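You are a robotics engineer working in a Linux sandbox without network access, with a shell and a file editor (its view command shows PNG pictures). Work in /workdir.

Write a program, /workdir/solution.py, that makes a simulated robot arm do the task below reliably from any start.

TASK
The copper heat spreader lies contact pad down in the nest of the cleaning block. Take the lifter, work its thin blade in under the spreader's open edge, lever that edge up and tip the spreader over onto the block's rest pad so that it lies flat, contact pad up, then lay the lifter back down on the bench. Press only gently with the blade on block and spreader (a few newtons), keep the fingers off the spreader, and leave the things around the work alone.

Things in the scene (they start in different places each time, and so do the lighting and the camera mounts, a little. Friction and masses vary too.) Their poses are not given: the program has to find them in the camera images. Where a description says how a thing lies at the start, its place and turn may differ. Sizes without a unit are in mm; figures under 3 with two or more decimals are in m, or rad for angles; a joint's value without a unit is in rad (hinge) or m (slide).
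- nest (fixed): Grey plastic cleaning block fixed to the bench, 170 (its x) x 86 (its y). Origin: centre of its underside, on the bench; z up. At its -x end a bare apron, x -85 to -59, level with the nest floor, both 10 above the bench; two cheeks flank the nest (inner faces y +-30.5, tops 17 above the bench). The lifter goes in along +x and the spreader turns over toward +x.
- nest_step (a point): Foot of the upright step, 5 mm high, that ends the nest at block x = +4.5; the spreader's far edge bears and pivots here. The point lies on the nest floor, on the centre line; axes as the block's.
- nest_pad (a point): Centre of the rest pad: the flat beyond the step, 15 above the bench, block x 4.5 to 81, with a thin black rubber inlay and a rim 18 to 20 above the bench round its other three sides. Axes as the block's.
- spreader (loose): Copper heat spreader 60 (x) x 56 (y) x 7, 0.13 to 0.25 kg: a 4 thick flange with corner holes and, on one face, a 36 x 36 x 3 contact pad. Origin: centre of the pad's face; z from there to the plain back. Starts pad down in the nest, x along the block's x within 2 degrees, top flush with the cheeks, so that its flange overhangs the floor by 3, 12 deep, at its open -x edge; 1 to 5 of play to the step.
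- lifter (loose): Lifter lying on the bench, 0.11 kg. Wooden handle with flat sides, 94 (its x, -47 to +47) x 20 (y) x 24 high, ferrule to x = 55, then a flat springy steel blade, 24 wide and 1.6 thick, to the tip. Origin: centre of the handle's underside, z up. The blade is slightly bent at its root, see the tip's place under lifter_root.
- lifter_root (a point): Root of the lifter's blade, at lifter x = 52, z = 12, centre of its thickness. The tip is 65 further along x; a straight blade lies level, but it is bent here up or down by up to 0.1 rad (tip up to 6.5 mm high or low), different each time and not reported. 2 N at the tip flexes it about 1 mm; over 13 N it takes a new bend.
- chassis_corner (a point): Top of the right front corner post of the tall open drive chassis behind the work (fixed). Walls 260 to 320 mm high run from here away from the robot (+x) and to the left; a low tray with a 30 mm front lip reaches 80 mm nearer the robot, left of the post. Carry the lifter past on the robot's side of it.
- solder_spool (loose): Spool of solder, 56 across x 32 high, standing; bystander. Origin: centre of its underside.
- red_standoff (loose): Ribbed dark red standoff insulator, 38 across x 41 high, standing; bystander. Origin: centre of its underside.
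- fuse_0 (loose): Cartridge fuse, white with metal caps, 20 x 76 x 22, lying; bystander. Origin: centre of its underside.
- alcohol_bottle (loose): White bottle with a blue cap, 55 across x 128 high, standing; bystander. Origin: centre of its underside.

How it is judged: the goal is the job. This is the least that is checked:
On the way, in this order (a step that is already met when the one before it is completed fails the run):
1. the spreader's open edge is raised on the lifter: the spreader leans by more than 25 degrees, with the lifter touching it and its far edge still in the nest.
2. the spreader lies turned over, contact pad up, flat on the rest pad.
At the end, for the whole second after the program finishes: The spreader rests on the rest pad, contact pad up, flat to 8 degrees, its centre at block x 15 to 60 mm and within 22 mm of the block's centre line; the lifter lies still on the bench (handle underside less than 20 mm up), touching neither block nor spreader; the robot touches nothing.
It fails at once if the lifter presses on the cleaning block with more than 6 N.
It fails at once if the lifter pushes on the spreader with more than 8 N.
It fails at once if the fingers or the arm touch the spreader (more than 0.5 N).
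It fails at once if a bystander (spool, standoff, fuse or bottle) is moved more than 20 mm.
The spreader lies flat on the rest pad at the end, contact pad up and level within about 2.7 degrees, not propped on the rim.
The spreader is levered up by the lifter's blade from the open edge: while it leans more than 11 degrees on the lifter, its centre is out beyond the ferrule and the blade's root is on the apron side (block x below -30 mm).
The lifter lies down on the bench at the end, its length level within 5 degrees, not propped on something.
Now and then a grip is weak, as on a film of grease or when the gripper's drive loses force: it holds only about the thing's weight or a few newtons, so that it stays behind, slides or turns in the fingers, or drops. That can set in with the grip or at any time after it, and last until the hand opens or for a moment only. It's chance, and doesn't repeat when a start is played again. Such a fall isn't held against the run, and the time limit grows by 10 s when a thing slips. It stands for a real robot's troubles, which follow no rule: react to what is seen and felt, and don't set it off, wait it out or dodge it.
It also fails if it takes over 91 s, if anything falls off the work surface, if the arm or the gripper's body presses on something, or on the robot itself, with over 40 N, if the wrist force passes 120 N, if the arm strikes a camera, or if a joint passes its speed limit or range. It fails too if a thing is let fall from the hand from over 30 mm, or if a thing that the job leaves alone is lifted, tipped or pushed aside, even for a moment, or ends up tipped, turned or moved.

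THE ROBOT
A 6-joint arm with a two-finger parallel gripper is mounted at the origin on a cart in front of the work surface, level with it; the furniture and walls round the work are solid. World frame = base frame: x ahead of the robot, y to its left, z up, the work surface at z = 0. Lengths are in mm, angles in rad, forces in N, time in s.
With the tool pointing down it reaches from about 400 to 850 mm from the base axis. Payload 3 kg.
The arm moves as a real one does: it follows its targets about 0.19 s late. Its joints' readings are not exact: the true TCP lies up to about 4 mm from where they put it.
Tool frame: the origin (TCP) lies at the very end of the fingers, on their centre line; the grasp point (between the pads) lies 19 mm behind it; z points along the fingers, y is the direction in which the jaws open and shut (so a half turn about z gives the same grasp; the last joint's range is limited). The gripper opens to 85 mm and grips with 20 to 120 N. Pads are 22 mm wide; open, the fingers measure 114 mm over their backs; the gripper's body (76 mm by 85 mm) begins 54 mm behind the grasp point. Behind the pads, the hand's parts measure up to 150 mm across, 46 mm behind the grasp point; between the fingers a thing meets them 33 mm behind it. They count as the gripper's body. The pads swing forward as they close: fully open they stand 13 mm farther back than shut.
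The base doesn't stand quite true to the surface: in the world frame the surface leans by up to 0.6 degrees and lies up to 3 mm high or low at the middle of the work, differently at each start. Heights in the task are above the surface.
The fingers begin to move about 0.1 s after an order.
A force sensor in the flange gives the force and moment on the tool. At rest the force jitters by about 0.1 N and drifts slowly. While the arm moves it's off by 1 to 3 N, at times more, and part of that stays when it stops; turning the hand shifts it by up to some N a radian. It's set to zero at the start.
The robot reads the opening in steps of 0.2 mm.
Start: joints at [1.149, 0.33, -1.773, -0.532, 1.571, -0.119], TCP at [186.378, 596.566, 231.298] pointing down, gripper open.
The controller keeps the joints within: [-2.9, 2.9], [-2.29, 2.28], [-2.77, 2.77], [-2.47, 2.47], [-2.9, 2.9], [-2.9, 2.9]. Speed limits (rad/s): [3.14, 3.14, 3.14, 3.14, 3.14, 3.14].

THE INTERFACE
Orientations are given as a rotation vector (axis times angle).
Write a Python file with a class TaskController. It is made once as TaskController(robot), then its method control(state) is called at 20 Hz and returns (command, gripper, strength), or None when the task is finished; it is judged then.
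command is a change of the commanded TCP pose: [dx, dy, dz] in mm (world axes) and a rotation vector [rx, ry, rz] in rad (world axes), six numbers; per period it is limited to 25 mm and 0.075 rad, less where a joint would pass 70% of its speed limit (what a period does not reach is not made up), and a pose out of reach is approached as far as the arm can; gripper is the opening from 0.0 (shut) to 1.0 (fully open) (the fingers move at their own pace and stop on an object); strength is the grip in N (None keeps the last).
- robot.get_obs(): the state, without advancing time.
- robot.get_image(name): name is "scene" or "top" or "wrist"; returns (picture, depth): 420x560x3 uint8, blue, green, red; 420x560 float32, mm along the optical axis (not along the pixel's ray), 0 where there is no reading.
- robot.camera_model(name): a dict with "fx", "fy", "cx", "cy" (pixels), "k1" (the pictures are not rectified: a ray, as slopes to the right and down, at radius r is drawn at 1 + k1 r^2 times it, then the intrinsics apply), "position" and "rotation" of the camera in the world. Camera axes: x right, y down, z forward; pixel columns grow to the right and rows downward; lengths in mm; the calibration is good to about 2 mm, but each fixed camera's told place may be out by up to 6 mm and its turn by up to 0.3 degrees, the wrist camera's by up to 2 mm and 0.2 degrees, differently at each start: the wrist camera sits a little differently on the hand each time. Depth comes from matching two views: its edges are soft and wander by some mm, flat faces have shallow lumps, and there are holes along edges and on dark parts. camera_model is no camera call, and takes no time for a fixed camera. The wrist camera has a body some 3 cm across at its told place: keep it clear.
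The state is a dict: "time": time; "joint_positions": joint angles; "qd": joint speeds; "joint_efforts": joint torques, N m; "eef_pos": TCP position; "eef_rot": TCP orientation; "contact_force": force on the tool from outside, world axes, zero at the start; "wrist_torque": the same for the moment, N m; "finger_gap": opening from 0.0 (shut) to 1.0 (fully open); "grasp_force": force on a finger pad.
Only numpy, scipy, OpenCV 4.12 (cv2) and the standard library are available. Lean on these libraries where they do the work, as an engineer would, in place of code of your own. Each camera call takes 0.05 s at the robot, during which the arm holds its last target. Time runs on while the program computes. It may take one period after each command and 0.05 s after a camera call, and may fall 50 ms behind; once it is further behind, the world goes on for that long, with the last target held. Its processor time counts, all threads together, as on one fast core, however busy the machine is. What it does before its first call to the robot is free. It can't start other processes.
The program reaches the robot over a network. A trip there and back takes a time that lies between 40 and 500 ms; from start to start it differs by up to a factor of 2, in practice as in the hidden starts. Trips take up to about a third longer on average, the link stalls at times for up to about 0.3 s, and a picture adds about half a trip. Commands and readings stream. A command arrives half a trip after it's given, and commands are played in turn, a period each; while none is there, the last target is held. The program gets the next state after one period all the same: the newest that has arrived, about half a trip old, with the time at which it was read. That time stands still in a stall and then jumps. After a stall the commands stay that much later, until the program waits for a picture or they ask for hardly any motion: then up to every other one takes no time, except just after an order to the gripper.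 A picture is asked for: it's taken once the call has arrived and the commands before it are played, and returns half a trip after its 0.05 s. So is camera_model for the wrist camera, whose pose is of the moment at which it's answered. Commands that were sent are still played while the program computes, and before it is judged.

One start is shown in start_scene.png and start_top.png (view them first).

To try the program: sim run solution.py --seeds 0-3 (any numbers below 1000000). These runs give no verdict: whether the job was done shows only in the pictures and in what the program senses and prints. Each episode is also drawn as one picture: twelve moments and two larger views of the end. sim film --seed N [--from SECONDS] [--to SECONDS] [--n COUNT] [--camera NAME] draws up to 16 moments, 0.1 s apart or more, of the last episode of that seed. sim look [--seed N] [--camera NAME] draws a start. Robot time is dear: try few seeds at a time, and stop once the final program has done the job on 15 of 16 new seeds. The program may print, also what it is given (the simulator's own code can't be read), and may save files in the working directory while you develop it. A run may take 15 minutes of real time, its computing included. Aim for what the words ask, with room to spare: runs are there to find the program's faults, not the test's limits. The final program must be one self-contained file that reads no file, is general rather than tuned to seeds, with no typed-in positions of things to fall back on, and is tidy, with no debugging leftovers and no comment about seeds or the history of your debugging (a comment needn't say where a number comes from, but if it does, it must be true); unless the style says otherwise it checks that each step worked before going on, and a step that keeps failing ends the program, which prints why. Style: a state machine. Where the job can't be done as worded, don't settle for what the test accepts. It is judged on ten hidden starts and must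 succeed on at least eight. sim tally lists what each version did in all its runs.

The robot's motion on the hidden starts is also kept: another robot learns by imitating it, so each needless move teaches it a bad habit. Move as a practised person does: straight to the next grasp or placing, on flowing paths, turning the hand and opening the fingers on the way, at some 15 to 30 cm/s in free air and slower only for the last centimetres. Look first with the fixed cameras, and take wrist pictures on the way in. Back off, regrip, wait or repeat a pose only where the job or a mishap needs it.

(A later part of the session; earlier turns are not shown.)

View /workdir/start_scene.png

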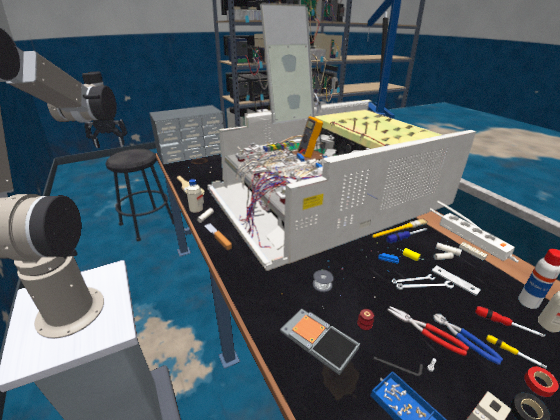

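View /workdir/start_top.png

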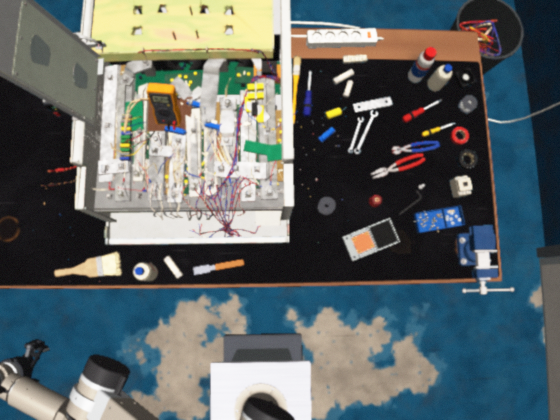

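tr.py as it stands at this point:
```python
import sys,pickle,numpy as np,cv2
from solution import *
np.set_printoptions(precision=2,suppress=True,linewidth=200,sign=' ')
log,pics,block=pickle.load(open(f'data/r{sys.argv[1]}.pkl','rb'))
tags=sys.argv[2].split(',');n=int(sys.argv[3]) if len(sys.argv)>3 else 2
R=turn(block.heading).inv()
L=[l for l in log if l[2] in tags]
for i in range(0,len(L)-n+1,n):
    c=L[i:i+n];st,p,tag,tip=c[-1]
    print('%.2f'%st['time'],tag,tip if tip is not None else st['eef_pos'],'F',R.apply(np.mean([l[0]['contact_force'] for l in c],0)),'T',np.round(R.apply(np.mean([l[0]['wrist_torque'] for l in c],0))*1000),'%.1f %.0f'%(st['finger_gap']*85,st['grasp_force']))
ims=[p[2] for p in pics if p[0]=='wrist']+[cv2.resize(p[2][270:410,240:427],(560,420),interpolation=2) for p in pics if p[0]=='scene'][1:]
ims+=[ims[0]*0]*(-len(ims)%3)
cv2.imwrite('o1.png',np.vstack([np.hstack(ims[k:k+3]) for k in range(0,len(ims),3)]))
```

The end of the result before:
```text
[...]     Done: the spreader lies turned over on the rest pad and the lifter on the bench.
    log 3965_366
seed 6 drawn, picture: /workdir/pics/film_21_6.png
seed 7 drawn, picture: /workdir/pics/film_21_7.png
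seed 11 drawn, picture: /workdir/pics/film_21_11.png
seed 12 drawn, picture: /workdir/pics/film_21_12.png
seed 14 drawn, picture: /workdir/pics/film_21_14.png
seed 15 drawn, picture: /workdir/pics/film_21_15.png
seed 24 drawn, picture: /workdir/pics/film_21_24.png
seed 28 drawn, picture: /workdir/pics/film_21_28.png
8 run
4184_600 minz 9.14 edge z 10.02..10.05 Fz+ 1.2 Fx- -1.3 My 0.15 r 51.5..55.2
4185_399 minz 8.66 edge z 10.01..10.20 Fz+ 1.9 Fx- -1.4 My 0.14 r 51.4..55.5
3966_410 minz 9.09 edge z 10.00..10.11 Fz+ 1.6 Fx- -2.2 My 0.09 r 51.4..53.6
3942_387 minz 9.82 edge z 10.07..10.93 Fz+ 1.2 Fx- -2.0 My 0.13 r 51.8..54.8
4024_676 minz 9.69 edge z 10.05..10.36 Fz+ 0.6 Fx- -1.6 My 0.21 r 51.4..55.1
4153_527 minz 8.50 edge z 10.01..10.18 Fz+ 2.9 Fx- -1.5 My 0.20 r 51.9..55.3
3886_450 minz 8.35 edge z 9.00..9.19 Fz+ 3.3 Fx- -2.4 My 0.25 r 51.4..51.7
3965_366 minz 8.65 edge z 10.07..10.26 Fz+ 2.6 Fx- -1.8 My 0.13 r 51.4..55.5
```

```bash
cd /workdir; python3 tr.py 3942_387 carry,aim,set_down,release 4 | head -42; cp o1.png o2.png; python3 tr.py 3886_450 aim,set_down,insert,lever 3
```

View /workdir/o1.png

View /workdir/o2.png

```text
6.73 carry [-197.63  133.58   10.85] F [-0.99 -0.03  1.68] T [-36.  27.   2.] 17.9 88
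6.96 carry [-197.65  133.56   10.82] F [-0.69  0.01 -0.37] T [ 27. -56.   5.] 19.0 42
7.16 carry [-198.37  132.     11.22] F [-0.6   0.05 -1.16] T [ 17. -26.   8.] 19.0 42
7.35 carry [-202.48  120.48   13.3 ] F [-0.55  0.81 -1.23] T [ -8. -27.  -2.] 19.0 42
7.56 carry [-204.52  113.99   24.89] F [-0.9  -0.03 -2.03] T [-35. -15.  10.] 19.0 42
7.76 carry [-202.74  111.17   48.53] F [-2.05  0.45 -2.62] T [  4.  34.  11.] 19.0 42
7.96 carry [-181.26   87.71   63.66] F [-2.41  0.58 -0.9 ] T [  8.  15.  11.] 19.0 42
8.16 carry [-141.36   50.13   62.31] F [-2.71  2.01 -0.51] T [  55. -119.   17.] 19.0 42
8.36 carry [-103.02   11.04   55.96] F [-1.57  1.03 -0.99] T [  19. -285.   16.] 19.0 42
8.56 carry [-74.78  -7.91  49.84] F [-0.68  0.12 -0.77] T [ -34. -381.   49.] 19.0 42
8.74 aim [-62.59 -11.71  39.98] F [-0.89  0.71 -0.8 ] T [ -13. -411.   47.] 19.0 42
8.96 set_down [-57.06 -12.04  34.02] F [-1.62  0.46 -1.17] T [  -6. -410.   45.] 19.0 42
9.53 set_down [-57.01 -12.02  34.  ] F [-1.6   0.59 -0.79] T [  -8. -394.   25.] 19.0 42
9.72 set_down [-56.89 -11.93  34.1 ] F [-1.71  0.51 -0.74] T [   1. -385.   25.] 19.0 42
9.91 set_down [-58.19 -12.82  38.23] F [-1.76 -0.14 -2.21] T [ -18. -406.   30.] 19.0 42
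10.12 set_down [-62.    -2.18  69.52] F [ 0.06 -0.48 -2.24] T [ -79. -424.   57.] 19.0 42
10.33 set_down [-83.82  26.06  95.84] F [-0.86  0.28 -1.11] T [ -26. -268.   23.] 19.0 42
10.53 set_down [-103.64   47.49  106.17] F [-1.19  0.36 -1.19] T [ 17. -87.  12.] 19.0 42
10.73 set_down [-112.12   54.59  107.92] F [-1.09  0.81 -1.26] T [ 13. -30.  23.] 19.0 42
10.93 set_down [-115.7    54.87  103.12] F [-1.42  0.78 -0.88] T [ -4. -27.  20.] 19.0 42
11.13 set_down [-116.99   54.72   91.24] F [-1.33  0.89 -0.56] T [-10. -38.  19.] 19.0 42
11.33 set_down [-117.34   54.62   77.59] F [-1.07  0.6  -0.8 ] T [ -8. -29.  20.] 19.0 42
11.53 set_down [-117.43   54.56   63.6 ] F [-1.17  0.2  -0.78] T [ -9. -27.   8.] 19.0 42
11.73 set_down [-117.43   54.53   49.61] F [-1.08  0.87 -0.7 ] T [ -0. -32.  22.] 19.0 42
11.93 set_down [-117.82   54.02   35.27] F [-1.27  0.71 -1.3 ] T [  1. -39.  13.] 19.0 42
12.12 set_down [-118.78   52.81   22.91] F [-0.99  0.58 -0.85] T [  1. -29.  11.] 19.0 42
12.32 release [-118.75   52.84   15.41] F [-1.34  0.76 -1.05] T [ -2. -37.  21.] 19.0 42
12.53 release [482.28 -81.11   9.9 ] F [-1.06  0.83 -1.02] T [ -9. -32.  24.] 19.0 42
12.72 release [482.74 -81.26   8.66] F [-0.96  0.82 -0.85] T [ -9. -29.  29.] 19.0 42
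12.93 release [482.99 -81.34   8.62] F [-1.36  0.74  0.39] T [ -6. -15.  23.] 36.0 0
13.13 release [483.   -81.35   8.59] F [-1.49  0.58  0.4 ] T [ -8. -24.  30.] 36.0 0
13.32 release [483.86 -81.64  11.87] F [-1.37  0.24  0.12] T [  6. -19.  28.] 36.0 0
13.52 release [486.62 -81.92  31.36] F [-0.59 -0.05 -1.28] T [-17. -27.  25.] 36.0 0
16.02 carry [-119.55   53.13   10.85] F [-0.7   0.37 -0.36] T [ -4. -41.  17.] 17.9 88
16.23 carry [-119.56   53.13   10.84] F [-1.57 -0.04  0.28] T [-27. -17.  35.] 17.9 88
16.42 carry [-119.54   53.13   10.79] F [-1.99 -1.53 14.55] T [-276.  110.   42.] 17.9 90
16.62 carry [-119.08   53.74   16.12] F [-2.04  0.11  1.81] T [-91.   8.  34.] 17.7 88
16.82 carry [-115.67   55.6    41.64] F [-1.29  0.86 -2.01] T [ 0. -3.  8.] 17.7 88
17.02 carry [-105.94   35.87   58.39] F [-2.03  1.23 -0.34] T [ 43. -10.  11.] 17.7 88
17.21 carry [-85.27   7.27  52.86] F [-1.37 -0.15 -0.19] T [ -17. -221.   27.] 17.7 88
17.42 aim [-66.12  -8.16  45.37] F [-1.89  0.09 -0.92] T [ -25. -375.   41.] 17.7 88
17.60 aim [-58.93 -11.23  37.91] F [-1.4   0.33 -1.23] T [ -13. -407.   33.] 17.7 88
9.86 aim [-73.91 -13.56  45.01] F [-0.4  -2.13 -0.56] T [  76. -414.  -77.] 19.2 28
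10.01 aim [-64.71 -12.31  38.17] F [-0.19 -2.26 -0.51] T [  47. -417.  -79.] 19.2 28
10.72 set_down [-57.02 -12.03  34.  ] F [-0.52 -1.84 -0.73] T [  31. -405.  -59.] 19.2 28
10.88 set_down [-57.   -12.01  33.99] F [-0.33 -2.17 -0.43] T [  37. -390.  -63.] 19.2 28
11.03 set_down [-57.01 -12.01  33.99] F [-0.34 -2.14 -0.47] T [  20. -403.  -61.] 19.2 28
11.18 set_down [-56.94 -11.85  34.11] F [-0.28 -2.1  -0.48] T [  20. -402.  -63.] 19.2 28
11.33 set_down [-57.1  -12.54  40.46] F [-0.26 -1.41 -1.82] T [  31. -401.  -55.] 19.2 28
11.48 set_down [-56.03 -13.94  63.1 ] F [ 0.5  -0.32  0.18] T [  79. -423.  -79.] 19.2 28
11.62 set_down [-66.39 -32.79  81.93] F [ 0.59 -1.98  0.6 ] T [  53. -344.  -59.] 19.2 28
11.78 set_down [-82.96 -58.12  96.62] F [-0.1  -1.17  0.97] T [  19. -210.  -45.] 19.2 28
11.93 set_down [-95.59 -77.   102.38] F [-2.17 -2.03  0.42] T [ -2. -66. -41.] 19.2 28
12.09 set_down [-102.24  -87.15  104.64] F [-1.3  -2.19 -0.22] T [ 16. -63. -51.] 19.2 28
12.23 set_down [-104.99  -90.78  105.14] F [-0.77 -1.81 -0.74] T [ 24. -54. -42.] 19.2 28
12.39 set_down [-106.22  -90.7   105.44] F [-0.91 -2.08  0.27] T [ 40. -34. -50.] 19.2 28
12.54 set_down [-106.69  -91.51   96.39] F [-0.38 -1.56 -0.14] T [ 50. -61. -36.] 19.2 28
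12.67 set_down [-106.84  -91.81   87.52] F [-1.03 -2.01 -1.22] T [ 48. -52. -58.] 19.2 28
12.83 set_down [-106.86  -91.79   75.96] F [-1.61 -1.62 -0.13] T [ 31. -61. -35.] 19.2 28
12.99 set_down [-106.86  -91.76   64.9 ] F [-1.32 -2.5  -0.68] T [ 47. -60. -59.] 19.2 28
13.12 set_down [-106.86  -91.73   55.58] F [-1.21 -1.79 -0.21] T [ 49. -48. -59.] 19.2 28
13.29 set_down [-106.87  -91.85   43.84] F [-1.01 -2.1  -0.04] T [ 35. -68. -57.] 19.2 28
13.44 set_down [-106.94  -92.75   33.13] F [-1.68 -2.01 -0.12] T [ 27. -75. -55.] 19.2 28
13.56 set_down [-107.04  -93.97   25.61] F [-0.98 -1.56 -0.15] T [ 23. -64. -42.] 19.2 28
19.13 aim [-67.02 -18.07  45.96] F [ 0.65 -1.48 -0.95] T [  83. -365.  -83.] 17.7 88
19.29 aim [-59.95 -13.63  38.58] F [-0.02 -1.94 -0.21] T [  40. -427.  -97.] 17.7 88
19.96 insert [-66.29 -11.2   28.26] F [ 0.29 -2.06 -0.85] T [  35. -401.  -62.] 17.7 88
20.11 insert [-66.3  -11.19  28.24] F [ 0.29 -2.   -0.71] T [  41. -389.  -68.] 17.7 88
20.25 insert [-66.31 -11.19  28.23] F [ 0.3  -2.04 -0.78] T [  32. -386.  -56.] 17.7 88
20.40 insert [-66.45 -11.59  27.28] F [ 0.14 -2.42 -0.75] T [  39. -375.  -46.] 17.7 88
20.55 insert [-65.05  -8.68  28.47] F [ 0.72 -1.78 -0.78] T [  50. -384.  -67.] 17.7 88
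20.71 insert [-68.04  -9.1   24.38] F [ 0.17 -1.88  0.03] T [  17. -332.  -62.] 17.7 88
20.86 insert [-69.8  -10.09  18.9 ] F [ 0.05 -1.94 -0.43] T [   9. -312.  -40.] 17.7 88
21.01 insert [-71.04 -11.13  14.68] F [ 0.04 -1.59 -0.21] T [  23. -318.  -47.] 17.7 88
21.12 insert [-71.08 -11.51  12.84] F [ 0.22 -1.5   0.11] T [  21. -318.  -37.] 17.7 88
21.31 insert [-70.94 -11.97  11.02] F [-0.19 -2.   -0.59] T [  25. -304.  -55.] 17.7 88
21.45 insert [-70.91 -11.97  10.32] F [-0.14 -2.02 -0.13] T [  14. -316.  -52.] 17.7 88
21.61 insert [-68.27 -12.09  10.03] F [-0.37 -1.87  0.42] T [  34. -300.  -59.] 17.7 88
21.76 insert [-64.8  -12.37  10.03] F [-1.   -2.21  0.75] T [  30. -301.  -74.] 17.7 88
21.88 insert [-62.6  -12.87   9.69] F [-0.73 -2.2   0.82] T [  45. -291.  -76.] 17.7 88
22.03 insert [-60.35 -13.12   9.16] F [-1.54 -2.39  1.4 ] T [  -2. -278.  -78.] 17.7 88
22.20 lever [-57.89 -12.64   9.14] F [-1.53 -2.23  2.  ] T [  21. -228.  -67.] 17.7 88
22.35 lever [-55.71 -12.54   9.  ] F [-1.8  -2.05  2.04] T [  29. -128.  -54.] 17.7 88
22.49 lever [-53.58 -12.59   8.83] F [-1.87 -2.2   2.61] T [  37. -126.  -69.] 17.7 88
22.65 lever [-51.55 -12.75   8.49] F [-2.39 -2.18  2.82] T [ 61. -81. -64.] 17.7 88
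22.79 lever [-49.94 -12.8    9.27] F [-1.85 -1.88  1.68] T [ 22. -77. -58.] 17.7 88
22.95 lever [-48.46 -12.73  11.52] F [-0.85 -1.22 -0.69] T [   9. -129.  -34.] 17.7 88
23.09 lever [-47.94 -12.45  14.58] F [-0.81 -1.75 -2.13] T [  11. -142.  -33.] 17.7 88
23.25 lever [-47.33 -12.18  19.87] F [-0.73 -2.19 -1.81] T [   9. -202.  -54.] 17.7 88
23.38 lever [-46.29 -12.08  25.11] F [-0.55 -1.72 -2.41] T [  12. -221.  -48.] 17.7 88
23.54 lever [-44.28 -11.99  31.37] F [-0.52 -2.16 -1.72] T [   7. -230.  -53.] 17.7 88
23.70 lever [-41.47 -11.94  37.26] F [-0.63 -2.06 -2.07] T [   9. -138.  -42.] 17.7 88
23.85 lever [-37.79 -11.95  42.47] F [-1.3  -2.32 -1.85] T [   7. -121.  -60.] 17.7 88
23.99 lever [-33.82 -11.93  46.89] F [-0.89 -1.33 -1.75] T [  4. -99. -46.] 17.7 88
24.15 lever [-28.73 -11.96  51.13] F [-1.08 -2.19 -1.97] T [  19. -125.  -70.] 17.7 88
24.29 lever [-23.7  -11.96  54.3 ] F [-0.81 -2.27 -1.34] T [  30. -155.  -63.] 17.7 88
24.42 lever [-18.99 -11.96  56.56] F [-0.69 -2.24 -1.25] T [  31. -189.  -71.] 17.7 88
24.59 lever [-12.04 -11.96  58.84] F [-0.65 -1.76 -1.15] T [  31. -246.  -60.] 17.7 88
24.73 lever [ -6.21 -11.96  59.9 ] F [-0.78 -1.8  -0.67] T [  27. -290.  -63.] 17.7 88
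24.90 lever [  0.73 -11.91  60.46] F [-0.65 -1.66 -0.41] T [  18. -317.  -54.] 17.7 88
25.04 lever [  6.86 -11.44  61.36] F [-0.83 -1.99 -0.96] T [  37. -306.  -73.] 17.7 88
25.21 lever [ 13.39 -10.75  62.16] F [-0.44 -2.33 -1.12] T [  30. -317.  -66.] 17.7 89
```

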